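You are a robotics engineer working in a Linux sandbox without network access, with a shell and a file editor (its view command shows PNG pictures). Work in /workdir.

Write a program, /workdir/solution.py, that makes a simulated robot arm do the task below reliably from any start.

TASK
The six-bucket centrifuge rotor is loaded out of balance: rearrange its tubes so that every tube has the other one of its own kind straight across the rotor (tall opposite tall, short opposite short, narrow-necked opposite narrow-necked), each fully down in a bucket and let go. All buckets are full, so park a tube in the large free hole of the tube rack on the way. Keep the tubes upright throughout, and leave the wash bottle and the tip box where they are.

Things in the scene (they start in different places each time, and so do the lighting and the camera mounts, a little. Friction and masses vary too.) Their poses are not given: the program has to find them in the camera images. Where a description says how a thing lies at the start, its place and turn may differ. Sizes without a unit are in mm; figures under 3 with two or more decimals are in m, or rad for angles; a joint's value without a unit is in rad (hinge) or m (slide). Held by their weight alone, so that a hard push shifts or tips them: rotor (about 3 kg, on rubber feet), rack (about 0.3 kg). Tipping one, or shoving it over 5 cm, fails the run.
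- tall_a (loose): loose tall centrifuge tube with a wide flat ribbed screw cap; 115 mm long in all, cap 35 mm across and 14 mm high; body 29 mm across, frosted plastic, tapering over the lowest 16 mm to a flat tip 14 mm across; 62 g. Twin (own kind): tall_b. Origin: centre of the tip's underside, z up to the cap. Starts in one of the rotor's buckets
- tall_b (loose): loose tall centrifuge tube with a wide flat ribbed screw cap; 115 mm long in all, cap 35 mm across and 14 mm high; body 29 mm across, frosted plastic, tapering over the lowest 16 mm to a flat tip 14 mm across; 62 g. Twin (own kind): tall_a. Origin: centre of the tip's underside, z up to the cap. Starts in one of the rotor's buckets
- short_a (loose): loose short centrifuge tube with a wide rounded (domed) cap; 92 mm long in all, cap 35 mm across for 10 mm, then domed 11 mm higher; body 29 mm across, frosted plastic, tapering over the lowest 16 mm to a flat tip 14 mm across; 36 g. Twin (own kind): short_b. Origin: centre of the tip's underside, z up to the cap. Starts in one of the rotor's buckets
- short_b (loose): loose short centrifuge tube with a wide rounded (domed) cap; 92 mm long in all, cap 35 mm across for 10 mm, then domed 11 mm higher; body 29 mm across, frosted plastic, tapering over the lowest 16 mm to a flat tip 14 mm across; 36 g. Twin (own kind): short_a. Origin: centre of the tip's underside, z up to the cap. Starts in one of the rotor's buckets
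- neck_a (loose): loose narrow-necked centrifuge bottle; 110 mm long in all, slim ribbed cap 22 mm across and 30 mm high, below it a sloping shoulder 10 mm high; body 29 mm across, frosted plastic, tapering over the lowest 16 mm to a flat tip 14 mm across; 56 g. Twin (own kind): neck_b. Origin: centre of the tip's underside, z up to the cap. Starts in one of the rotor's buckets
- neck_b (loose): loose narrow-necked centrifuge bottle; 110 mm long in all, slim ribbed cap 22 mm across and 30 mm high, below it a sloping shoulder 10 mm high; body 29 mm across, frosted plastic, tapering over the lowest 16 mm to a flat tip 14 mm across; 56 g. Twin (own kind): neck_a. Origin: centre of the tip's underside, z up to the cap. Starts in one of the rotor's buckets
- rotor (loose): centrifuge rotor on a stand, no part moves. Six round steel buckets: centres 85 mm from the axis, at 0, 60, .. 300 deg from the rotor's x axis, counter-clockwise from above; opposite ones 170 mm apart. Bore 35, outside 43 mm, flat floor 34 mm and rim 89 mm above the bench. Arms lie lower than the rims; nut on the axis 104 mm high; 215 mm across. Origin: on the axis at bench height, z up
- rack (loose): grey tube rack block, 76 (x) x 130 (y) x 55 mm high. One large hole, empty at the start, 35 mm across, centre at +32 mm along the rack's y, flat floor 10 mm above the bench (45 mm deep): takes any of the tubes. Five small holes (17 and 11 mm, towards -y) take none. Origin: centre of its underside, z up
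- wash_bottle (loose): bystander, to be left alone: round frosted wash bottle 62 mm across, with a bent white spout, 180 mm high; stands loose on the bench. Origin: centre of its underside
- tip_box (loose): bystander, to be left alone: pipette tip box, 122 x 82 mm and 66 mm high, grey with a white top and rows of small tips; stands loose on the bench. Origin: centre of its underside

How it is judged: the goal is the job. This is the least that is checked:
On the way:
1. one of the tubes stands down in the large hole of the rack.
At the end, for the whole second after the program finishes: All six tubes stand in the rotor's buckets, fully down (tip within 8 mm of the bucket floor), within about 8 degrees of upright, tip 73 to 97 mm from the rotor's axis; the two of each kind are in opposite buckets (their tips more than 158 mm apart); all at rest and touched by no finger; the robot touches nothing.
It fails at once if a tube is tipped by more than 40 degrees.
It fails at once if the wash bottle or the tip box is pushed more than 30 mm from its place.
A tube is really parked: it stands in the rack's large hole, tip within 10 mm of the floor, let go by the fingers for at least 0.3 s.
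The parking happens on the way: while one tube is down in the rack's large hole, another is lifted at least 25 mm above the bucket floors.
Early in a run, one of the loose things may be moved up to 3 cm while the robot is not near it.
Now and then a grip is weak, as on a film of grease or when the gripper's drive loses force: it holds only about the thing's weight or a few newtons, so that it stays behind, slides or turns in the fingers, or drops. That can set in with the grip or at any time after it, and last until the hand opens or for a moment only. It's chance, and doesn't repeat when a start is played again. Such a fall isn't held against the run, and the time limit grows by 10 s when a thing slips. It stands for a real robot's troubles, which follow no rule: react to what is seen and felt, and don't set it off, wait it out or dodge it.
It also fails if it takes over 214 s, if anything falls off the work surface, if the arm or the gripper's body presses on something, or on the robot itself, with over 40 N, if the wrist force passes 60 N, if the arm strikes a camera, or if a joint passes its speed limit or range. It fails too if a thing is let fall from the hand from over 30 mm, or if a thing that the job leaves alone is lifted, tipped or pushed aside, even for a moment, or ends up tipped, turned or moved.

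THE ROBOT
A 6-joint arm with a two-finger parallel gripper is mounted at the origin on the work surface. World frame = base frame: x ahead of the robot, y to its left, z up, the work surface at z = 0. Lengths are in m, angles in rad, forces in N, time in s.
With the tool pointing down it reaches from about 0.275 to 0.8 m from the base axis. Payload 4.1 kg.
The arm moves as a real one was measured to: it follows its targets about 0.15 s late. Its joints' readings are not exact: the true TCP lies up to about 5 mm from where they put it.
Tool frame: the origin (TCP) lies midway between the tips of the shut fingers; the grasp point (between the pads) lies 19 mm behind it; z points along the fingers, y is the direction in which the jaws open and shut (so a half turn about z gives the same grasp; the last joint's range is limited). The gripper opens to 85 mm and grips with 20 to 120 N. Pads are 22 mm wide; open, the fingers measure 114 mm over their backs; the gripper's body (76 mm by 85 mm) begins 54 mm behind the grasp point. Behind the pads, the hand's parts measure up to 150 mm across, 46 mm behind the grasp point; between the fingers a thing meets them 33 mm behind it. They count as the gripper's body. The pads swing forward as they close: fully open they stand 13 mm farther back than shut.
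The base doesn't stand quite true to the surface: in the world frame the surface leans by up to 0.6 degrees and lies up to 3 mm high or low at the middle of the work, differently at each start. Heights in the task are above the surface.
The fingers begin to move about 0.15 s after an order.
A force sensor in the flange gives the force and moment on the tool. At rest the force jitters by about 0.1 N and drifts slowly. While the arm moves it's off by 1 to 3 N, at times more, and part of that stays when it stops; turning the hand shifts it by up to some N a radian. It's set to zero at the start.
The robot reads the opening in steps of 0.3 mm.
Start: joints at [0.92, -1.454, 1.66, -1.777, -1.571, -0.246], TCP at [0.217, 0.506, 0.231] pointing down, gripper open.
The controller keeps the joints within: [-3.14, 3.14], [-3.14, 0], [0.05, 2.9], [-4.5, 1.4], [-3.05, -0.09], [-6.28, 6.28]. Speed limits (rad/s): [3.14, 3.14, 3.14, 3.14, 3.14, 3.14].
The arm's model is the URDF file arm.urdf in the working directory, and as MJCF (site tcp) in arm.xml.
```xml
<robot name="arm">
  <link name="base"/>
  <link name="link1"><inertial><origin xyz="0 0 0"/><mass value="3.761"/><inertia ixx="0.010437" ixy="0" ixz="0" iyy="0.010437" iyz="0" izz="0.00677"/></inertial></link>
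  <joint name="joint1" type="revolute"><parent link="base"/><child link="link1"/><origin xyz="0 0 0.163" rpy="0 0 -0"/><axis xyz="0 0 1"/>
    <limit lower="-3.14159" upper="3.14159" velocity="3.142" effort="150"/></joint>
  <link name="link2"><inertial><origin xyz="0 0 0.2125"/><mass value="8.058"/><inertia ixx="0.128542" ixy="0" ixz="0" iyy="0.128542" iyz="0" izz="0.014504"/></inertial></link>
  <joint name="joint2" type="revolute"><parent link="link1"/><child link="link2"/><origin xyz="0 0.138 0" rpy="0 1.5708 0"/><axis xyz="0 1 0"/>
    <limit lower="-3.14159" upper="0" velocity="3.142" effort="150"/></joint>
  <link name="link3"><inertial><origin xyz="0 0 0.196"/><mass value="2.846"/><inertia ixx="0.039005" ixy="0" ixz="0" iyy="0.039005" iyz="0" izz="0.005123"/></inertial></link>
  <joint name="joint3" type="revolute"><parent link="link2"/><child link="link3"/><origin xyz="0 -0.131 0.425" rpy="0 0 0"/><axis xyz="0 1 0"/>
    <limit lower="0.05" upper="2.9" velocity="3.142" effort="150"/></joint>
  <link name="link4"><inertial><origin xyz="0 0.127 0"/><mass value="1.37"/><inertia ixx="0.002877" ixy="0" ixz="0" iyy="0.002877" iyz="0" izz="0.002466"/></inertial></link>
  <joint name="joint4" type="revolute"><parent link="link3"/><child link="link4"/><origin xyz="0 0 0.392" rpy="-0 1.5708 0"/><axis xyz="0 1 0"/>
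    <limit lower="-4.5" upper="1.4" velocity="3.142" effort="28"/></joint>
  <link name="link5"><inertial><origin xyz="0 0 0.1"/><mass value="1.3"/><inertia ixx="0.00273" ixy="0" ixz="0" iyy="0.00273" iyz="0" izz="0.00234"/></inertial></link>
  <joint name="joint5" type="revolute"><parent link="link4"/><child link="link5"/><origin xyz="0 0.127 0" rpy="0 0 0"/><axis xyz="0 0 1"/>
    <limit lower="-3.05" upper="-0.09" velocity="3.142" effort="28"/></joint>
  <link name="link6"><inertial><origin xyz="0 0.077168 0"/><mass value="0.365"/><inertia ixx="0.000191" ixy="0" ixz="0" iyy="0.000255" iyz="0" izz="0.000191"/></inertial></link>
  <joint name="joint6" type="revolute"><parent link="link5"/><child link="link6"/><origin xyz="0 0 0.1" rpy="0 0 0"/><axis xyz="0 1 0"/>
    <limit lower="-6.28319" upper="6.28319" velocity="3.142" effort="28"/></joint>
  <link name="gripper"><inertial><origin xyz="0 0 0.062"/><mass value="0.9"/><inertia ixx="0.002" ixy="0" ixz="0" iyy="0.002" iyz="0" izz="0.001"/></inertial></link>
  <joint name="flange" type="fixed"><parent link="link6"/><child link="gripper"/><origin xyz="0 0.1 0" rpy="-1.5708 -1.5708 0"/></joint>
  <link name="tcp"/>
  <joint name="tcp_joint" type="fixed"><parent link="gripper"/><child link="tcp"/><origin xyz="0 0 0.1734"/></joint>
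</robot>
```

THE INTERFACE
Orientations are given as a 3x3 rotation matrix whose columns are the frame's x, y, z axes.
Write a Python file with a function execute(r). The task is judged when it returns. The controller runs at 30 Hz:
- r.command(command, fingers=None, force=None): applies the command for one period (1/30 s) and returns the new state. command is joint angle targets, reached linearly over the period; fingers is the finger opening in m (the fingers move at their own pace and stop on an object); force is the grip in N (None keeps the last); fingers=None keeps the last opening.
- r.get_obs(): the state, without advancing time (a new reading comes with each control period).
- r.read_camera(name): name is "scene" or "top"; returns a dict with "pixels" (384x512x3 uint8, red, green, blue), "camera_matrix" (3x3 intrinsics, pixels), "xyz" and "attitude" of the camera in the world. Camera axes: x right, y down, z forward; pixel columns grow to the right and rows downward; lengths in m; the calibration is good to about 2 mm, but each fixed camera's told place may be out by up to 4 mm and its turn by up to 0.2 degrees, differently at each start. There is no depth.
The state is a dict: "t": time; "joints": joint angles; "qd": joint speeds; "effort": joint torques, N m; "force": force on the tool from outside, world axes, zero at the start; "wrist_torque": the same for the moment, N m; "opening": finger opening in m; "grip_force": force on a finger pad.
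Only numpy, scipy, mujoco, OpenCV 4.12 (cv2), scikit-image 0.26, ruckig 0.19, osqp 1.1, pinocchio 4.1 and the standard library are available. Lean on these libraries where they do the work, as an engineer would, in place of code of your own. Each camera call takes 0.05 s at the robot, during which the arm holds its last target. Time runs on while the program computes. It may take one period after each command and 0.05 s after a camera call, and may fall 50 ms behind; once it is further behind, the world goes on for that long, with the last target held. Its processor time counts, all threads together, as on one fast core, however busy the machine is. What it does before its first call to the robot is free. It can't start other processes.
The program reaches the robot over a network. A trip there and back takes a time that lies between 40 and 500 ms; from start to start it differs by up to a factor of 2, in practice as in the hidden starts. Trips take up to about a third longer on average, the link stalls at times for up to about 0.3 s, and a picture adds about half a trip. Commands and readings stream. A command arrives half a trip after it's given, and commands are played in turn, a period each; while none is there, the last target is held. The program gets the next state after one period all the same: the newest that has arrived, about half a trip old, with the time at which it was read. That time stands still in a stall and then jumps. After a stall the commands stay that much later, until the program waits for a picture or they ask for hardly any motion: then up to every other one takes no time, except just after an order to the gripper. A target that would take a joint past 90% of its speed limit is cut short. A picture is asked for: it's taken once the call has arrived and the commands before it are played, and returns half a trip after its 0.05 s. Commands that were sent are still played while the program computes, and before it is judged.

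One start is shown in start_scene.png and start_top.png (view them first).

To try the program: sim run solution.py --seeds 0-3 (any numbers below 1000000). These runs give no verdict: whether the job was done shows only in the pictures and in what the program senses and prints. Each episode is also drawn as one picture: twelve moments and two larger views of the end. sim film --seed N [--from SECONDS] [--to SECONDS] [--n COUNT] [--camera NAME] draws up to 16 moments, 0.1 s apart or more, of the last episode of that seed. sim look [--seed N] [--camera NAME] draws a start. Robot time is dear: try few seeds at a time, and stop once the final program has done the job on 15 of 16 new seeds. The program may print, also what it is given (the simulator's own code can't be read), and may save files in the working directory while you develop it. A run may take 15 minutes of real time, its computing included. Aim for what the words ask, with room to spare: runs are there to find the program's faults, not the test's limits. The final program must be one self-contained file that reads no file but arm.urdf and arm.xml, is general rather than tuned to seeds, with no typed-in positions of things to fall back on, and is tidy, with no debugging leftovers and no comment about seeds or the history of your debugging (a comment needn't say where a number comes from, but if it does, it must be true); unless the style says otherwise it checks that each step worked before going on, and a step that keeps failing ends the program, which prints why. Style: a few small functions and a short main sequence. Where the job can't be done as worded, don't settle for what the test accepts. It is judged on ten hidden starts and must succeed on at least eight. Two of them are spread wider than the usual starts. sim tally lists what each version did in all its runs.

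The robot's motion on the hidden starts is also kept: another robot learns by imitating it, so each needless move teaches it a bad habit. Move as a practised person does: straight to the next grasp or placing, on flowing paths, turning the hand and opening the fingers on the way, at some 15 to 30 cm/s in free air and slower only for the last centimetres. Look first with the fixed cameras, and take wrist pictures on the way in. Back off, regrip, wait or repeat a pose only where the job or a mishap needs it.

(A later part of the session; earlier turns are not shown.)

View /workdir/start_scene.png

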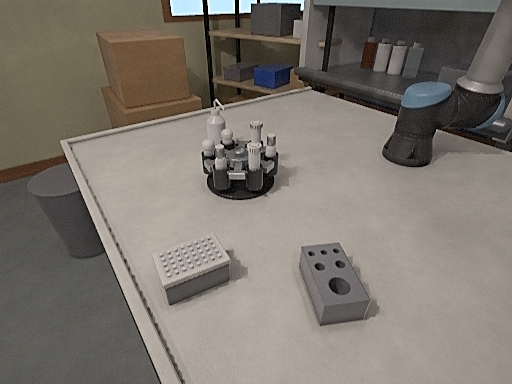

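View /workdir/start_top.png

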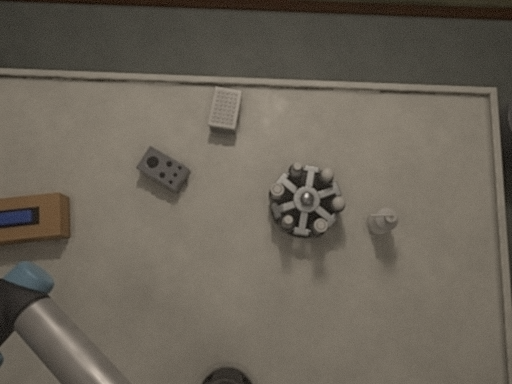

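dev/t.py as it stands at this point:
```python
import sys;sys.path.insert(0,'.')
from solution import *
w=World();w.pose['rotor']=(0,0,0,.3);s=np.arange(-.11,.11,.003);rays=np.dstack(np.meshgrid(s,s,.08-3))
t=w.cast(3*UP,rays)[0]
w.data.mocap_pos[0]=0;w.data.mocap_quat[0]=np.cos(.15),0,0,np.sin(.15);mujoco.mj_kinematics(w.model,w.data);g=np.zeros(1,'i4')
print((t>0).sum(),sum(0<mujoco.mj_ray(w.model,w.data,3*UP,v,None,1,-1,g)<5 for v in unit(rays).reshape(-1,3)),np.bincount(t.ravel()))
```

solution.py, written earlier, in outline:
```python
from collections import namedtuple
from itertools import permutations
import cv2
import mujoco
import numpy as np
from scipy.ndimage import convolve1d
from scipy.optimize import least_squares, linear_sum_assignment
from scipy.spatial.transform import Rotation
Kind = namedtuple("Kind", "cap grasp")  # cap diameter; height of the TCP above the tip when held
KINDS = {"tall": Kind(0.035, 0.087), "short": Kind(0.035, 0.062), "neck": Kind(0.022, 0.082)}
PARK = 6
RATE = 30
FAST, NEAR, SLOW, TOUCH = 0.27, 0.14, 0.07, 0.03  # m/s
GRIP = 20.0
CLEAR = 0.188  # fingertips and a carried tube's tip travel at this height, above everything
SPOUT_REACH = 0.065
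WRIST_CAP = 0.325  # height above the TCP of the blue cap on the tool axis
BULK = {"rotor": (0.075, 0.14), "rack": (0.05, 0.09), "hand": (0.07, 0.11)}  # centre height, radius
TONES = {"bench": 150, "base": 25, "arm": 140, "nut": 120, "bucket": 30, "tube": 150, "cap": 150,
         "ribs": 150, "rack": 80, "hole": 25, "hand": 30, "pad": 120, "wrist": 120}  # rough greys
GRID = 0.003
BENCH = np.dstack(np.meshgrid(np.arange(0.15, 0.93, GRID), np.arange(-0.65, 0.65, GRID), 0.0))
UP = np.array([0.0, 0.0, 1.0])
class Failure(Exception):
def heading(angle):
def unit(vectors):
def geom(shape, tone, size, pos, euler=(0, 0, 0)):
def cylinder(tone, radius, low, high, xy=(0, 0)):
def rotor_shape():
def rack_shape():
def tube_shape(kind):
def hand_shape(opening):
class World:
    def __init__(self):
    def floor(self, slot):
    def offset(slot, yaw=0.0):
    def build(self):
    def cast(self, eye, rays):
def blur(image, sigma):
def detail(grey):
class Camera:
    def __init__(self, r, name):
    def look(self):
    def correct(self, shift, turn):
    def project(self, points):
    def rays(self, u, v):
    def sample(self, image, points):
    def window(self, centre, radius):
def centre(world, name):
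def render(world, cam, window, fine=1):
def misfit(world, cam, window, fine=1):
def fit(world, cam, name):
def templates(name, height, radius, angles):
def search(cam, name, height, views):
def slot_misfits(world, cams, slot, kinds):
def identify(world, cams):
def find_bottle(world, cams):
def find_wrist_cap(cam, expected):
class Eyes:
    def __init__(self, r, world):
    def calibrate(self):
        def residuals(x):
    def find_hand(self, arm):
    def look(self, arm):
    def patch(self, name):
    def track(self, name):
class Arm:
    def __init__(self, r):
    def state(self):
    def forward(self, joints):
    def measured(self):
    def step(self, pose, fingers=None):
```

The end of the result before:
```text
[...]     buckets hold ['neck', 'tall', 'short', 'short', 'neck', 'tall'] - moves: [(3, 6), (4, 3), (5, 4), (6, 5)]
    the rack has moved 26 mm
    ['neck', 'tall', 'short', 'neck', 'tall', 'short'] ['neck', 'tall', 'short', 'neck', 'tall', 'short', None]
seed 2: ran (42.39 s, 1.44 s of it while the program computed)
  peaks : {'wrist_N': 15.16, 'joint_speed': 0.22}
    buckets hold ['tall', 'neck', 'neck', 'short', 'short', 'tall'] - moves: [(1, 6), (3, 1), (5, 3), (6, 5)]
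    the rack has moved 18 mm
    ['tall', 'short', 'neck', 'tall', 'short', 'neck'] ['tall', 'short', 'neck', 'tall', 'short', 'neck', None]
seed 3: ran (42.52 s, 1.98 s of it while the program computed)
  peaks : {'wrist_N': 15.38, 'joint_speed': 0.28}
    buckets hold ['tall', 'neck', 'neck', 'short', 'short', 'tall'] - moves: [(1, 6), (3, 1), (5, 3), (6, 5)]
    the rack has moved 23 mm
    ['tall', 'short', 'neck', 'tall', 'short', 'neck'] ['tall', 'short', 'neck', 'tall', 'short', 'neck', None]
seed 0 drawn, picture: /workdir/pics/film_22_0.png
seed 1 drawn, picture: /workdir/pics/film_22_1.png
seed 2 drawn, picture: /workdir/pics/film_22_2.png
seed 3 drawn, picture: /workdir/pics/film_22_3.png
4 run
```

```bash
cd /workdir; cat > dev/rep.py <<'E'
"""Replay the pictures of a logged run through the perception."""
import sys,pickle,time;sys.path.insert(0,'.')
import solution as S
from solution import *
np.set_printoptions(precision=1,suppress=True,linewidth=220);cv2.setNumThreads(1)
class R:
    def __init__(s,seed):s.ev=pickle.load(open(f'logs/s{seed}.pkl','rb'));s.i=-1
    def read_camera(s,n):
        s.i+=1
        while not(s.ev[s.i][0]=='cam' and s.ev[s.i][1]==n):s.i+=1
        return s.ev[s.i][2]
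    def get_obs(s):return s.ev[s.i][3]
def start(seed):
    r=R(seed);w=World();e=Eyes(r,w);a=Arm(r);m,a.yaw=plan(w,e,a.target);return r,w,e,a,m
def contacts(seed):
    r=R(seed);r.i=0;a=Arm(r);ev=r.ev;last=1
    for i,e in enumerate(ev):
        if e[0]=='cmd' and e[2] is not None and (e[2]>0)!=(last>0):
            last=e[2];r.i=min(i+14,len(ev)-1);p=a.measured();seg=ev[i-(25 if last else 0):i+(22 if last else 50)]
            F=np.array([x[3]['force'] for x in seg]);T=np.array([x[3]['wrist_torque'] for x in seg]);F-=F[:5].mean(0);T-=T[:5].mean(0)
            L=np.cross(UP,T)/.24@np.c_[heading(p[3]+np.pi/2),heading(p[3])]
            print('  %s t=%.1f Fz %.1f lat'%('place' if last else 'pick ',e[3]['t'],F[:,2].max()),L[abs(L).argmax(0),[0,1]],end='\n' if last else '')
if __name__=='__main__':
    for s in sys.argv[1:]:print(s);contacts(s)
E
python dev/rep.py 0 1 2 3
cat > dev/t.py <<'E'
from rep import *
ims=[]
for s in range(4):
    r,w,e,a,m=start(s);p={k:v.copy() for k,v in w.pose.items()};e.find_hand(a);c=e.calibrate()
    print(s,len(e.sightings),[(w.pose[k]-p[k])[:3]*1e3 for k in p],2*c.cost,c.fun[12:])
    px=e.sightings[e.top,'hand'];win=e.top.window(px[1],.07);im=cv2.resize(e.top.pixels[win][...,::-1]*1.5,(400,400),interpolation=cv2.INTER_CUBIC);sc=400/np.array(e.top.grey[win].shape[::-1])
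    for an in np.arange(0,6.28,.2):cv2.circle(im,((e.top.project(px[1]+.039*heading(an))-(win[1].start,win[0].start)+.5)*sc).astype(int),2,(0,0,255),-1)
    win=e.scene.window(centre(w,'hand'),.11);x=render(w,e.scene,win,2)
    ims.append(np.hstack([im]+[cv2.resize(np.dstack([y]*3),(400,400)) for y in(e.scene.grey[win],x[1],128+2*x[0])]))
cv2.imwrite('pics/z.png',np.vstack(ims).clip(0,255).astype('u1'))
E
python dev/t.py
```

View /workdir/pics/z.png

```text
0
  pick  t=6.3 Fz 1.9 lat [ 0.1 -0.4]  place t=11.4 Fz 11.0 lat [-0.5 -2.6]
  pick  t=14.0 Fz 1.8 lat [ 0.4 -0.5]  place t=18.5 Fz 49.0 lat [-2.1 -9.3]
  pick  t=21.1 Fz 2.4 lat [-0.1 -1.1]  place t=25.6 Fz 1.8 lat [0.1 0.1]
  pick  t=28.3 Fz 0.7 lat [-0.6 -0.4]  place t=33.6 Fz 1.1 lat [0.2 0.2]
1
  pick  t=6.9 Fz 2.2 lat [-0.2 -0.7]  place t=12.6 Fz 1.6 lat [0.1 0.1]
  pick  t=15.7 Fz 2.9 lat [-0.2  0.5]  place t=20.6 Fz 1.2 lat [ 0.1 -0.1]
  pick  t=23.3 Fz 1.0 lat [-0.4  0.2]  place t=28.3 Fz 0.7 lat [0.1 0.1]
  pick  t=31.4 Fz 3.3 lat [-0.2 -0.9]  place t=37.1 Fz 1.0 lat [-0.2 -0.1]
2
  pick  t=7.2 Fz 0.7 lat [ 0.1 -0.5]  place t=12.4 Fz 1.5 lat [-0.1  0.1]
  pick  t=15.8 Fz 2.1 lat [ 0.4 -1.2]  place t=21.0 Fz 0.8 lat [0.1 0.1]
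  pick  t=23.8 Fz 3.8 lat [ 0.3 -0.9]  place t=28.9 Fz 1.0 lat [-0.1 -0.1]
  pick  t=32.2 Fz 1.4 lat [-0.6  0.3]  place t=38.1 Fz 0.7 lat [-0.1  0.1]
3
  pick  t=7.5 Fz 2.0 lat [-0.2 -0.3]  place t=13.3 Fz 1.3 lat [0.1 0.2]
  pick  t=16.4 Fz 6.3 lat [-0.8  0.4]  place t=21.6 Fz 0.9 lat [-0.1 -0.1]
  pick  t=24.4 Fz 1.0 lat [ 0.3 -1. ]  place t=29.6 Fz 1.4 lat [0.1 0.1]
  pick  t=32.4 Fz 4.4 lat [ 0.5 -0.6]  place t=38.0 Fz 0.6 lat [-0.1 -0.1]
0 6 [array([4. , 2.6, 2.3]), array([3.8, 2.5, 2.4])] 14.6029825183741 [ 1.1  0.4  0.7  1.3  0.   0.  -0.3  0.5 -0.2  0.6 -0.5  0.2 -0.4  0.2  0.9 -1.7  0.8  0.1]
1 6 [array([6.7, 2.2, 4.5]), array([6.5, 2.7, 4.3])] 14.651397902190912 [ 1.5  0.6  1.3  0.5 -0.3  0.9  0.9  0.  -0.2 -0.2  0.3  0.5  0.  -0.4 -0.9 -0.7 -0.2 -0.2]
2 6 [array([ 2.2, -1. ,  2.8]), array([ 2.4, -1. ,  2.8])] 16.6452203297538 [ 0.6 -0.5  0.9  0.  -0.1  0.4 -0.9  0.9 -0.1  0.4 -1.1 -0.5 -0.3  0.2  1.5 -2.1  1.   0. ]
3 6 [array([5.5, 3.2, 3.8]), array([5.5, 3.4, 3.5])] 9.98019397751733 [ 1.2  0.6  1.1  0.2  0.5  1.  -0.1  0.9 -0.2 -0.4 -0.5  0.5  0.2 -0.7  0.1 -1.2  0.2 -0. ]
```

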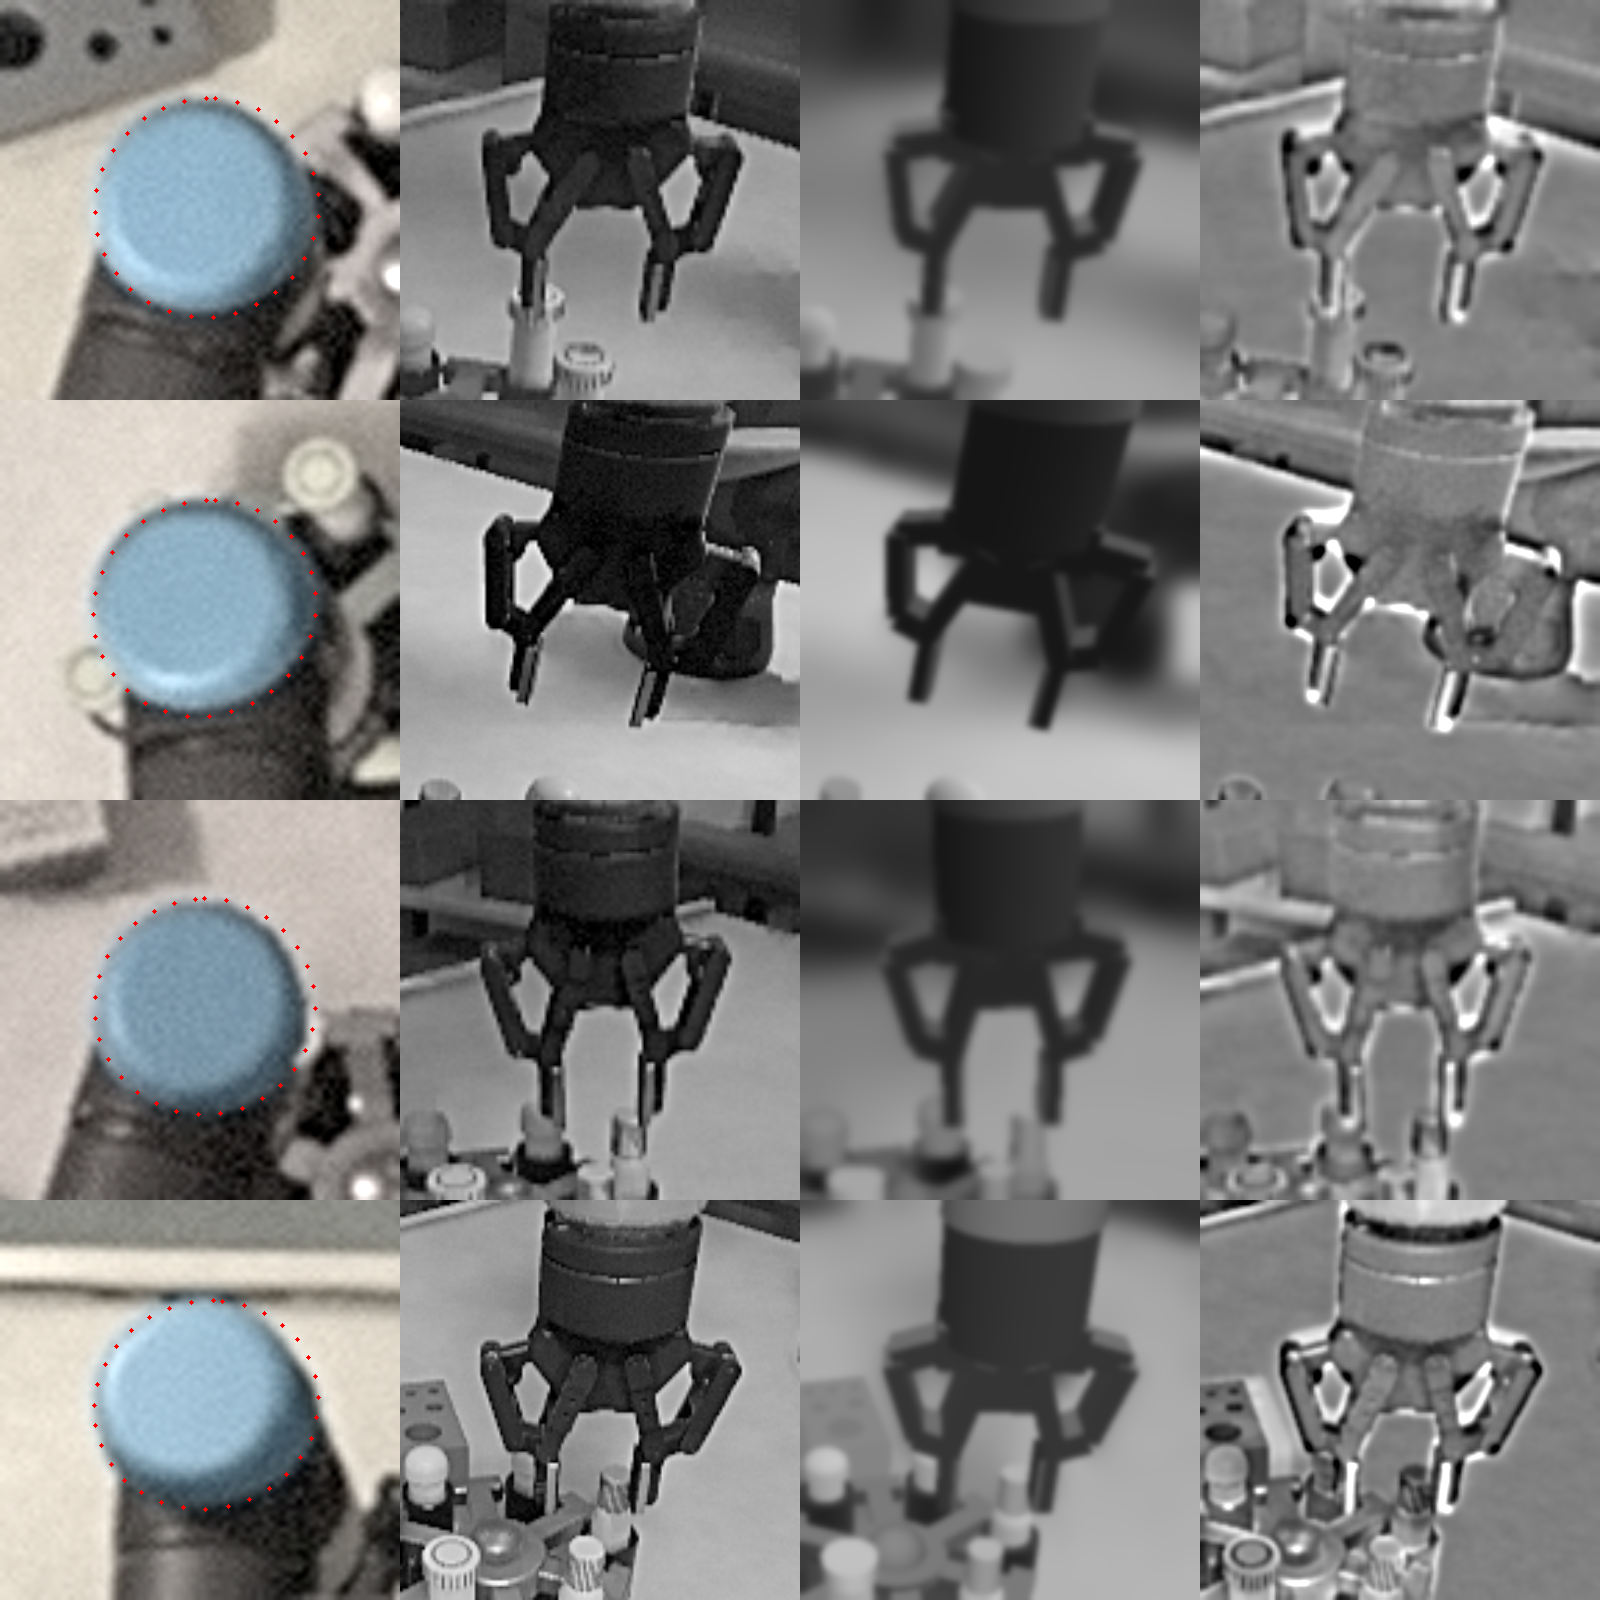

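```bash
cd /workdir; cat > dev/tr.py <<'E'
from rep import *
np.set_printoptions(precision=2)
r=R(sys.argv[1]);r.i=0;a=Arm(r)
for i,e in enumerate(r.ev):
    o=e[3]
    if float(sys.argv[2])<o['t']<float(sys.argv[3]) and (i%int(sys.argv[4])==0 or e[0]=='cam'):
        r.i=i;print('%.2f'%o['t'],('%.1f'%(a.forward(e[1])[0][2]*1e3),e[2]) if e[0]=='cmd' else 'cam',(a.measured()[:3]*1e3).round(1),o['force'].round(1),o['wrist_torque'],'%.1f %.1f'%(o['opening']*1e3,o['grip_force']))
E
python dev/tr.py 0 14 18 6;python dev/tr.py 0 18 19.4 1
cat > dev/t2.py <<'E'
from rep import *
np.set_printoptions(precision=2)
from scipy.ndimage import map_coordinates
# straightness of the bench's edges
for s in (0,2,9,13):
    d=pickle.load(open(f'data/s{s}.pkl','rb'))
    g=blur(d['top'][0]['pixels'].mean(2),1);G=np.gradient(g,axis=0);u=np.arange(5,440);v=G[55:110,u].argmax(0)+55
    v=v+.5*(G[v-1,u]-G[v+1,u])/(G[v-1,u]-2*G[v,u]+G[v+1,u]);print('top sag',np.polyfit((u-220)/220,v,2),end=' ')
    g=blur(d['scene'][0]['pixels'].mean(2),1);G=np.gradient(g,axis=1);v=np.arange(200,380);u=G[v,40:220].argmax(1)+40
    u=u+.5*(G[v,u-1]-G[v,u+1])/(G[v,u-1]-2*G[v,u]+G[v,u+1]);print('scene sag',np.polyfit((v-290)/90,u,2))
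for s in range(4):
    r,w,e,a,m=start(s);e.find_hand(a);print(s)
    for src,dst in m:
        w.held=w.slots[src];w.slots[src]=None;w.hang=KINDS[w.held].grasp
        for k in range(2):
            e.look(a);p=w.pose['hand'].copy();fit(w,e.scene,'hand');print('  ',e.scene.project(centre(w,'hand')).round(),(w.pose['hand']-p)[:3]@e.scene.axes[:,:2]*1e3,end='')
            if w.held:w.slots[dst],w.held=w.held,None
        print()
E
python dev/t2.py
```

```text
14.09 ('120.0', 0.0) [554.7   7.1 132.3] [ 0.7 -0.4  0.4] [-0.06 -0.05 -0.02] 43.9 0.0
14.29 ('120.0', 0.0) [553.9   6.3 121.3] [ 1.9 -0.3 -0.1] [-0.02 -0.06 -0.01] 43.9 0.0
14.49 ('120.0', 0.0) [553.9   6.2 120.1] [ 2.1 -0.9  0. ] [-0.05 -0.07 -0.02] 26.9 0.0
14.70 ('120.6', None) [553.9   6.2 120.1] [ 1.6 -1.1  1.7] [-0.    0.04 -0.01] 21.4 22.6
14.86 ('135.0', None) [553.9   6.2 120.1] [ 1.4 -1.   1.5] [-0.01  0.06 -0.02] 21.4 22.6
15.08 ('174.0', None) [553.8   6.2 120.5] [ 1.4 -0.6 -0.6] [-0.06 -0.05 -0.02] 21.7 5.3
15.29 ('226.1', None) [553.7   6.2 132.4] [ 2.3 -0.2 -2.4] [-0.06 -0.1  -0.04] 21.1 23.8
15.48 ('263.0', None) [554.    6.2 165. ] [ 1.1 -0.8 -0.3] [-0.04 -0.04 -0.  ] 21.1 23.8
15.70 ('252.0', None) [551.4   5.7 218.6] [ 3.2 -0.2  0. ] [-0.01 -0.19 -0.03] 21.1 23.8
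15.88 ('218.1', None) [532.2   3.6 253.9] [ 3.8 -0.1 -0.1] [ 0.   -0.19 -0.  ] 21.1 23.8
16.09 ('205.4', None) [494.8  -0.4 257.2] [2.6 0.2 0.7] [-0.01  0.   -0.02] 21.1 23.8
16.30 ('205.0', None) [473.   -2.6 226.6] [ 1.8 -1.9 -1.5] [-0.06  0.   -0.01] 21.1 23.8
16.83 cam [469.4  -2.9 205. ] [ 2.1 -0.1 -1.1] [-0.02 -0.07 -0.01] 21.1 23.8
17.00 ('203.6', None) [469.4  -2.9 205. ] [ 2.2 -0.4 -0.8] [-0.02 -0.09 -0.01] 21.1 23.8
17.18 ('188.7', None) [469.4  -2.9 205. ] [ 2.2 -0.2 -0.9] [-0.03 -0.08 -0.01] 21.1 23.8
17.39 ('172.7', None) [469.4  -3.  203.6] [ 2.5 -1.1 -0.4] [-0.06 -0.09 -0.02] 21.1 23.8
17.59 ('158.7', None) [469.5  -3.  192. ] [ 1.5  0.1 -1.6] [-0.02 -0.04 -0.02] 21.1 23.8
17.77 ('144.7', None) [469.4  -2.9 177.3] [ 1.5  0.2 -1. ] [-0.03 -0.06 -0.01] 21.1 23.8
17.99 ('130.9', None) [469.4  -2.9 161.8] [ 1.8  0.  -0.1] [-0.03 -0.06 -0.02] 21.1 23.8
18.03 ('128.8', None) [469.4  -2.9 158.8] [ 2.2 -0.7  0.2] [-0.01 -0.09 -0.02] 21.1 23.8
18.07 ('126.9', None) [469.4  -3.  156.5] [2.2 0.7 0. ] [-0.01 -0.1  -0.03] 21.1 23.8
18.08 ('125.2', None) [469.4  -2.9 155.3] [ 2.6  0.2 -0.4] [-0.02 -0.08 -0.04] 21.1 23.8
18.12 ('123.8', None) [469.4  -2.9 153. ] [ 2.5 -0.2 -0.8] [-0.04 -0.09  0.  ] 21.1 23.8
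18.17 ('122.6', None) [469.4  -2.9 149.5] [ 2.3 -0.7 -1.5] [-0.04 -0.1  -0.01] 21.1 23.8
18.20 ('121.7', None) [469.4  -2.9 147.2] [ 1.2 -2.  -1.7] [-0.06 -0.05  0.01] 21.1 23.8
18.23 ('121.0', None) [469.4  -3.  145.4] [ 1.2 -2.1 -0.8] [-0.06 -0.07 -0.02] 21.1 23.8
18.26 ('120.6', None) [469.4  -2.9 143.2] [ 1.5 -1.2 -1. ] [-0.05 -0.06 -0.01] 21.1 23.8
18.29 ('120.3', None) [469.4  -2.9 141.1] [ 3.2 -1.1 -0.3] [-0.05 -0.08 -0.02] 21.1 23.8
18.32 ('120.1', None) [469.4  -2.9 139.5] [ 2.3 -1.2 -0.4] [-0.06 -0.08 -0.02] 21.1 23.8
18.34 ('120.0', None) [469.4  -2.9 137.9] [ 2.  -1.5 -0.1] [-0.07 -0.08 -0.02] 21.1 23.8
18.38 ('120.0', None) [469.4  -2.9 135.8] [ 2.5 -0.5  0.7] [-0.03 -0.06  0.  ] 21.1 23.8
18.41 ('120.0', None) [469.4  -2.9 133.7] [ 1.9 -1.   0.2] [-0.05 -0.07 -0.01] 21.1 23.8
18.47 ('120.0', None) [469.4  -2.9 130.2] [ 2.6 -0.8 -0.8] [-0.04 -0.07  0.  ] 21.1 23.8
18.50 ('120.0', 0.044) [469.3  -2.9 128.3] [ 1.8 -1.  -0.4] [-0.03 -0.07 -0.02] 21.1 23.8
18.52 ('120.0', 0.044) [469.3  -2.9 127.4] [ 1.8 -0.9 -0.4] [-0.03 -0.06  0.01] 21.1 23.8
18.55 ('120.0', 0.044) [469.3  -2.9 125.9] [ 1.7 -0.3  0.2] [-0.02 -0.07 -0.01] 21.1 23.8
18.59 ('120.0', 0.044) [469.6  -3.  124.5] [-0.8  0.7 27.7] [ 0.32  0.89 -0.01] 21.1 26.6
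18.62 ('120.0', 0.044) [470.3  -3.2 124.3] [-3.3  3.1 36.9] [ 0.91  1.83 -0.03] 21.1 28.2
18.66 ('120.0', 0.044) [470.7  -3.3 124.1] [-1.7  1.8 40.3] [ 0.68  1.43 -0.04] 21.1 29.1
18.70 ('120.0', 0.044) [471.1  -3.3 123.9] [-3.   2.8 48. ] [ 1.06  1.95 -0.04] 21.1 30.7
18.73 ('120.0', 0.044) [471.3  -3.3 123.8] [ 0.1  2.  36.9] [ 0.56  0.78 -0.03] 21.1 29.3
18.74 ('120.0', 0.044) [471.4  -3.4 123.8] [-1.9  1.5 44.1] [ 0.51  1.08 -0.06] 21.1 30.9
19.23 cam [469.4  -2.9 120. ] [ 2.5 -0.8  0.1] [-0.03 -0.08 -0.02] 43.9 0.0
19.39 ('120.0', 0.057) [469.4  -2.9 120. ] [ 2.4 -0.6  0. ] [-0.04 -0.06 -0.01] 43.9 0.0
top sag [ 0.04 -4.09 77.71] scene sag [ -0.43  41.13 119.86]
top sag [ -0.04 -17.1   82.14] scene sag [ -0.17  46.39 131.46]
top sag [ 0.02 -8.76 83.04] scene sag [ -0.32  39.86 119.92]
top sag [-0.09 -2.35 76.1 ] scene sag [ -3.43  53.13 118.18]
0
   [281. 169.] [-1.57  0.79]   [279. 204.] [-1.28 -2.1 ]
   [308. 102.] [-1.07  1.62]   [304. 138.] [-0.26 -0.35]
   [280. 122.] [-1.36  0.46]   [278. 158.] [-0.87 -2.42]
   [238. 105.] [-1.32  1.57]   [239. 143.] [-1.61  0.07]
1
   [205. 139.] [-1.65  0.64]   [208. 173.] [-1.69 -0.98]
   [366. 120.] [-0.27 -0.28]   [355. 166.] [ 0.65 -0.6 ]
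   [320. 124.] [-0.14  0.13]   [313. 172.] [-0.07 -1.16]
   [319. 167.] [-0.91  0.37]   [311. 215.] [-0.53 -2.17]
2
   [333. 137.] [-0.35 -0.4 ]   [328. 171.] [ 0.36 -1.43]
   [277. 108.] [-0.44  0.02]   [276. 142.] [-0.33 -1.31]
   [262.  79.] [-1.22  0.45]   [262. 111.] [-0.64  0.26]
   [215.  95.] [-0.47  2.11]   [219. 129.] [0.1  0.97]
3
   [238. 107.] [-1.28 -0.69]   [239. 137.] [-2.14 -0.85]
   [306. 161.] [ 0.02 -0.01]   [302. 202.] [ 0.96 -5.15]
   [285. 109.] [-0.75 -0.73]   [283. 149.] [-0.43 -1.86]
   [217. 135.] [-1.62  1.36]   [221. 177.] [-2.5  -0.95]
```

```bash
cd /workdir; cat > dev/hg.py <<'E'
from rep import *
import copy
np.set_printoptions(precision=2)
P=dict(t1=6,w1=19.5,t2=7,w2=11,t3=5.5,w3=13.5,t4=7,w4=13.5,fo=2,fi=-4.5,ex=3,hx=0,r=37.5,z=112,px=20,py=16,pz=73,sx=38,sy=18,sz=98,st=122,top=173.4,qx=30,qz=90,ez=0,er=0)
def mk(p):
  p={k:v/1e3 for k,v in p.items()}
  def hand_shape(opening):
    x = opening / 2 + 0.0075
    knuckle = complex(x, 0.1017 - np.sqrt(0.0575 ** 2 - (x - 0.0132) ** 2))
    inner, outer = 0.0132 + 0.1017j, 0.0306 + 0.1077j
    elbow = outer + (0.0315+p['er'] + 0.0038j+1j*p['ez']) * (knuckle - inner) / (0.037 - 0.044j)
    heel = knuckle + 0.018 + 0.0065j
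    f=knuckle+(p['fo']+p['fi'])/2;g=knuckle+(p['fi']-.0075)/2
    links = [("hand", inner, knuckle, p['t1'],p['w1']), ("hand", outer, elbow, p['t2'],p['w2']),
             ("hand", elbow+1j*p['ex'], heel-1j*p['hx'], p['t3'],p['w3']), ("hand", heel, knuckle, p['t4'],p['w4']),
             ("hand", f, f - 0.0445j, (p['fo']-p['fi'])/2, 0.011),
             ("pad", g - 0.007j, g - 0.0445j, (p['fi']+.0075)/2, 0.011)]
    xml = (cylinder("hand", p['r'], p['z'], p['top']) + cylinder("wrist", 0.039, p['top'], WRIST_CAP)
           + geom("box", "hand", (p['px'], p['py'], 0.02), (p['pz']+.02) * UP)+ geom("box", "hand", (p['qx'], p['py'], 0.02), (p['qz']+.02) * UP)
           + geom("box", "hand", (p['sx'], p['sy'], (p['st']-p['sz'])/2), (p['st']+p['sz'])/2 * UP))
    for tone, a, b, thick, wide in links:
        mid = (a + b) / 2
        for side in (1, -1):
            xml += geom("box", tone, (abs(b - a) / 2, wide, thick), (side * mid.real, 0, mid.imag),(0, -side * np.angle(b - a), 0))
    return xml
  return hand_shape
V=[]
def snap(w,c):
    w2=World();w2.pose=copy.deepcopy(w.pose);w2.slots=list(w.slots);w2.opening=w.opening;w2.held=w.held;w2.hang=w.hang;V.append((w2,copy.copy(c),w.pose['hand'].copy()))
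for s in range(4):
    r,w,e,a,m=start(s);e.find_hand(a);e.track('rack');snap(w,e.scene)
    if s==0:
        for tag,cs,o,p in pickle.load(open('data/e2802086.pkl','rb'))[0][1:4]:
            e.scene.grey=cs[0]['grey'];w.pose['hand']=p;w.opening=o['opening'];snap(w,e.scene);snap(w,e.scene)
    for i,(src,dst) in enumerate(m):
        w.held=w.slots[src];w.slots[src]=None;w.hang=KINDS[w.held].grasp
        e.look(a)
        if i==0:snap(w,e.scene)
        e.look(a);w.slots[dst],w.held=w.held,None
def cost(p,refit=False):
    S.hand_shape=mk(p);c=0
    for w,cam,p0 in V:
        w.contents=None
        if refit:fit(w,cam,'hand')
        win=cam.window(p0[:3]+.07*UP,.1);c+=np.log(abs(render(w,cam,win,2 if cam.grey[win].size<14000 else 1)[0]).mean())
    return c
p=dict(P)
for st in(3,2,1,1,.5):
    e=cost(p,True)
    for k in p:
        for sg in(1,-1):
            ok=False
            while True:
                q=dict(p);q[k]+=sg*st
                try:e2=cost(q)
                except Exception:break
                if e2<e-.005:p,e,ok=q,e2,True
                else:break
            if ok:break
    print(e,p,np.mean([(w.pose['hand']-p0)[:3]@c.axes*1e3 for w,c,p0 in V],0),flush=True)
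cost(p,True);ims=[]
for w,c,p0 in [V[i] for i in(1,3,5,8)]:
    win=c.window(centre(w,'hand'),.11);x=render(w,c,win,2);ims.append(np.vstack([cv2.resize(y,(450,450)) for y in(c.grey[win],x[1],128+2*x[0])]))
cv2.imwrite('pics/z.png',np.hstack(ims).clip(0,255).astype('u1'))
E
OMP_NUM_THREADS=1 python dev/hg.py
```

View /workdir/pics/z.png

```text
the rack has moved 17 mm
the rack has moved 26 mm
the rack has moved 18 mm
the rack has moved 23 mm
31.378437 {'t1': 3, 'w1': 16.5, 't2': 1, 'w2': 5, 't3': 5.5, 'w3': 13.5, 't4': 4, 'w4': 13.5, 'fo': 2, 'fi': 1.5, 'ex': 0, 'hx': 6, 'r': 37.5, 'z': 112, 'px': 26, 'py': 13, 'pz': 73, 'sx': 35, 'sy': 15, 'sz': 92, 'st': 122, 'top': 170.4, 'qx': 30, 'qz': 87, 'ez': 0, 'er': 0} [-0.58  0.5  -0.  ]
30.903992 {'t1': 5, 'w1': 14.5, 't2': 1, 'w2': 5, 't3': 5.5, 'w3': 13.5, 't4': 4, 'w4': 11.5, 'fo': 4, 'fi': 1.5, 'ex': 0, 'hx': 6, 'r': 37.5, 'z': 112, 'px': 26, 'py': 13, 'pz': 73, 'sx': 35, 'sy': 15, 'sz': 92, 'st': 122, 'top': 170.4, 'qx': 30, 'qz': 87, 'ez': 0, 'er': 0} [-0.79  0.38 -0.  ]
30.793577 {'t1': 5, 'w1': 14.5, 't2': 1, 'w2': 5, 't3': 5.5, 'w3': 12.5, 't4': 5, 'w4': 11.5, 'fo': 4, 'fi': 0.5, 'ex': 0, 'hx': 7, 'r': 37.5, 'z': 112, 'px': 26, 'py': 13, 'pz': 73, 'sx': 35, 'sy': 15, 'sz': 92, 'st': 122, 'top': 170.4, 'qx': 30, 'qz': 87, 'ez': 1, 'er': 0} [-0.77  0.33  0.  ]
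30.739239 {'t1': 5, 'w1': 14.5, 't2': 1, 'w2': 5, 't3': 5.5, 'w3': 12.5, 't4': 5, 'w4': 10.5, 'fo': 4, 'fi': 0.5, 'ex': 0, 'hx': 7, 'r': 37.5, 'z': 112, 'px': 26, 'py': 13, 'pz': 73, 'sx': 36, 'sy': 14, 'sz': 92, 'st': 122, 'top': 170.4, 'qx': 30, 'qz': 87, 'ez': 1, 'er': 0} [-0.68  0.33  0.  ]
30.67251 {'t1': 5.5, 'w1': 13.5, 't2': 1, 'w2': 5, 't3': 5.5, 'w3': 12.5, 't4': 5, 'w4': 10.5, 'fo': 4, 'fi': 0.5, 'ex': 0, 'hx': 7, 'r': 37.5, 'z': 112, 'px': 26, 'py': 13, 'pz': 73, 'sx': 36, 'sy': 14, 'sz': 92, 'st': 122, 'top': 170.4, 'qx': 30, 'qz': 87, 'ez': 1, 'er': 0.5} [-0.64  0.35  0.  ]
```

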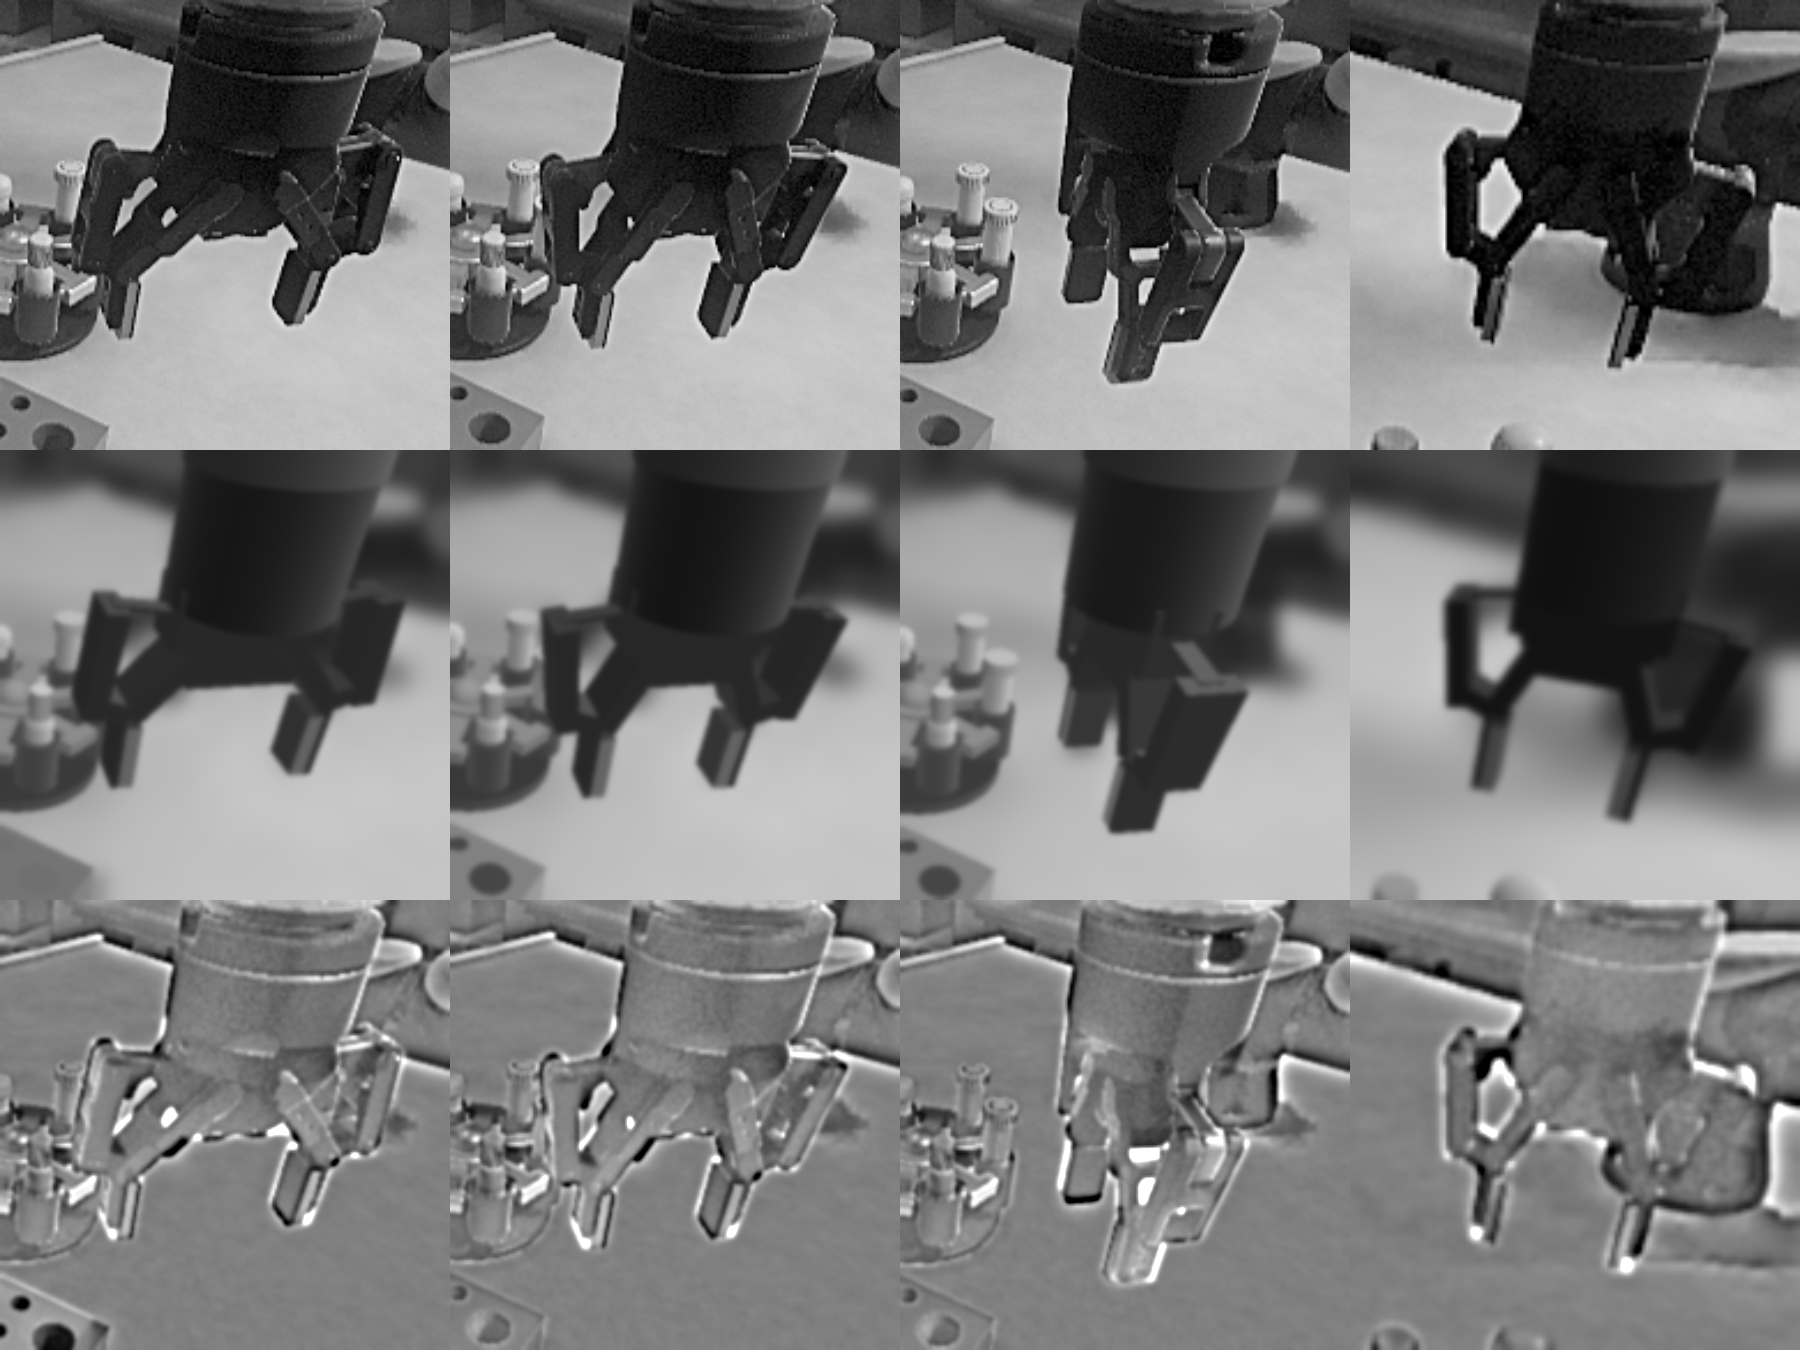

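```bash
cd /workdir; python - <<'E'
s=open('solution.py').read()
a=s.index('    links = [("hand", inner');b=s.index("    for tone, a, b, thick")
s=s[:a]+'''    links = [("hand", inner, knuckle, 0.0055, 0.0145), ("hand", outer, elbow, 0.005, 0.007),
             ("hand", elbow, heel - 0.007j, 0.0055, 0.0125), ("hand", heel, knuckle, 0.005, 0.0105),
             ("hand", knuckle + 0.002, knuckle + 0.002 - 0.042j, 0.0025, 0.009),
             ("pad", knuckle - 0.004 - 0.007j, knuckle - 0.004 - 0.0445j, 0.0035, 0.011)]
    xml = (cylinder("hand", 0.0375, 0.112, 0.17) + cylinder("wrist", 0.039, 0.17, WRIST_CAP)
           + geom("box", "hand", (0.026, 0.013, 0.02), 0.093 * UP)
           + geom("box", "hand", (0.036, 0.014, 0.015), 0.107 * UP))
'''+s[b:]
open('solution.py','w').write(s)
E
cat > dev/t.py <<'E'
from rep import *
for h in(.295,.305,.315,.325):
    S.WRIST_CAP=h;o=[]
    for s in range(4):
        r,w,e,a,m=start(s);p=w.pose['rotor'].copy();e.find_hand(a);o.append(np.r_[(w.pose['rotor']-p)[:3]*1e3,2*e.calibrate().cost])
    print(h,np.mean(o,0),np.array(o)[:,3])
S.WRIST_CAP=.312;ims=[]
for s in range(4):
    r,w,e,a,m=start(s);e.find_hand(a);e.track('rack');row=[]
    for src,dst in m:
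        w.held=w.slots[src];w.slots[src]=None;g=w.hang=KINDS[w.held].grasp
        e.look(a);p=w.pose['hand'].copy();fit(w,e.scene,'hand');win=e.scene.window(p[:3]+(.01-g/2)*UP,g/2+.035);c=[];D=np.arange(-6,28,2)
        for d in D:w.hang=g+d/1e3;c.append(misfit(w,e.scene,win,2))
        print(s,w.held,(w.pose['hand']-p)[:3]@e.scene.axes[:,:2]*1e3,D[np.argmin(c)],((c-min(c))*100).round())
        row.append(cv2.resize(e.scene.grey[win],(300,300),interpolation=cv2.INTER_CUBIC))
        e.look(a);w.slots[dst],w.held=w.held,None
    ims.append(np.hstack(row))
cv2.imwrite('pics/z.png',np.vstack(ims).clip(0,255).astype('u1'))
E
OMP_NUM_THREADS=1 python dev/t.py
```

View /workdir/pics/z.png

```text
0.295 [-0.9 -2.5  0.1  6.5] [7.3 7.5 5.7 5.4]
0.305 [ 0.9 -1.1  1.3  6.7] [8.5 7.8 6.6 3.8]
0.315 [2.7 0.2 2.5 9.2] [10.9 10.3 10.1  5.3]
0.325 [ 4.5  1.6  3.8 13.9] [14.3 15.  16.3 10.1]
the rack has moved 17 mm
0 tall [-1.2 -0.4] 0 [11.  6.  2.  0.  2.  4.  8. 10. 14. 17. 19. 22. 24. 26. 30. 34. 38.]
0 neck [-0.4 -0.9] 2 [11.  7.  4.  2.  0.  0.  2.  5.  9. 12. 16. 19. 23. 26. 28. 29. 30.]
0 short [-1.2 -0.9] 10 [ 2.  2.  2.  1.  1.  1.  0.  0.  0.  0.  1.  3.  5.  7. 10. 12. 15.]
0 tall [-1.3  0.2] 0 [ 6.  2.  1.  0.  1.  1.  2.  3.  3.  2.  2.  3.  6.  9. 12. 16. 20.]
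the rack has moved 26 mm
1 short [-1.1 -0.5] 10 [33. 28. 23. 18. 12.  7.  4.  0.  0.  1.  3.  5.  8. 12. 15. 19. 22.]
1 neck [ 0.  -1.1] 0 [27. 16.  5.  0.  3.  9. 15. 19. 23. 26. 29. 34. 39. 45. 49. 52. 55.]
1 tall [-0.4 -1. ] -2 [ 5.  1.  0.  0.  2.  5.  8. 10.  8.  8. 10. 13. 17. 19. 21. 22. 24.]
1 short [-0.5 -0.1] 4 [ 1.  1.  1.  0.  0.  0.  0.  1.  2.  4.  6.  7.  9. 10. 10. 11. 11.]
the rack has moved 18 mm
2 neck [ 0.1 -2.4] 0 [17.  9.  3.  0.  1.  7. 14. 19. 23. 25. 26. 27. 29. 30. 32. 33. 33.]
2 short [-0.4 -1.2] 4 [ 8.  6.  4.  2.  1.  0.  0.  1.  2.  4.  6.  8. 10. 12. 15. 18. 21.]
2 tall [-0.9 -0.2] 0 [ 9.  8.  4.  0.  1.  6. 11. 14. 15. 16. 16. 17. 15. 15. 17. 22. 26.]
2 neck [-0.4  1.3] 0 [ 4.  3.  0.  0.  2.  5.  8. 11. 13. 15. 18. 20. 23. 26. 29. 31. 33.]
the rack has moved 23 mm
3 neck [-1.2 -1.7] -2 [ 7.  3.  0.  2.  7. 18. 28. 35. 42. 49. 56. 61. 64. 67. 68. 68. 67.]
3 short [-0.1 -0.6] -2 [ 5.  2.  0.  1.  3.  6.  9. 14. 20. 26. 32. 38. 43. 47. 51. 55. 57.]
3 tall [-0.6 -1.3] 0 [ 9.  5.  1.  0.  2.  6.  9. 11. 12. 12. 12. 14. 20. 27. 33. 42. 50.]
3 neck [-1.1 -0.5] 0 [11.  7.  2.  0.  2.  7. 12. 17. 21. 25. 29. 34. 39. 43. 47. 49. 53.]
```

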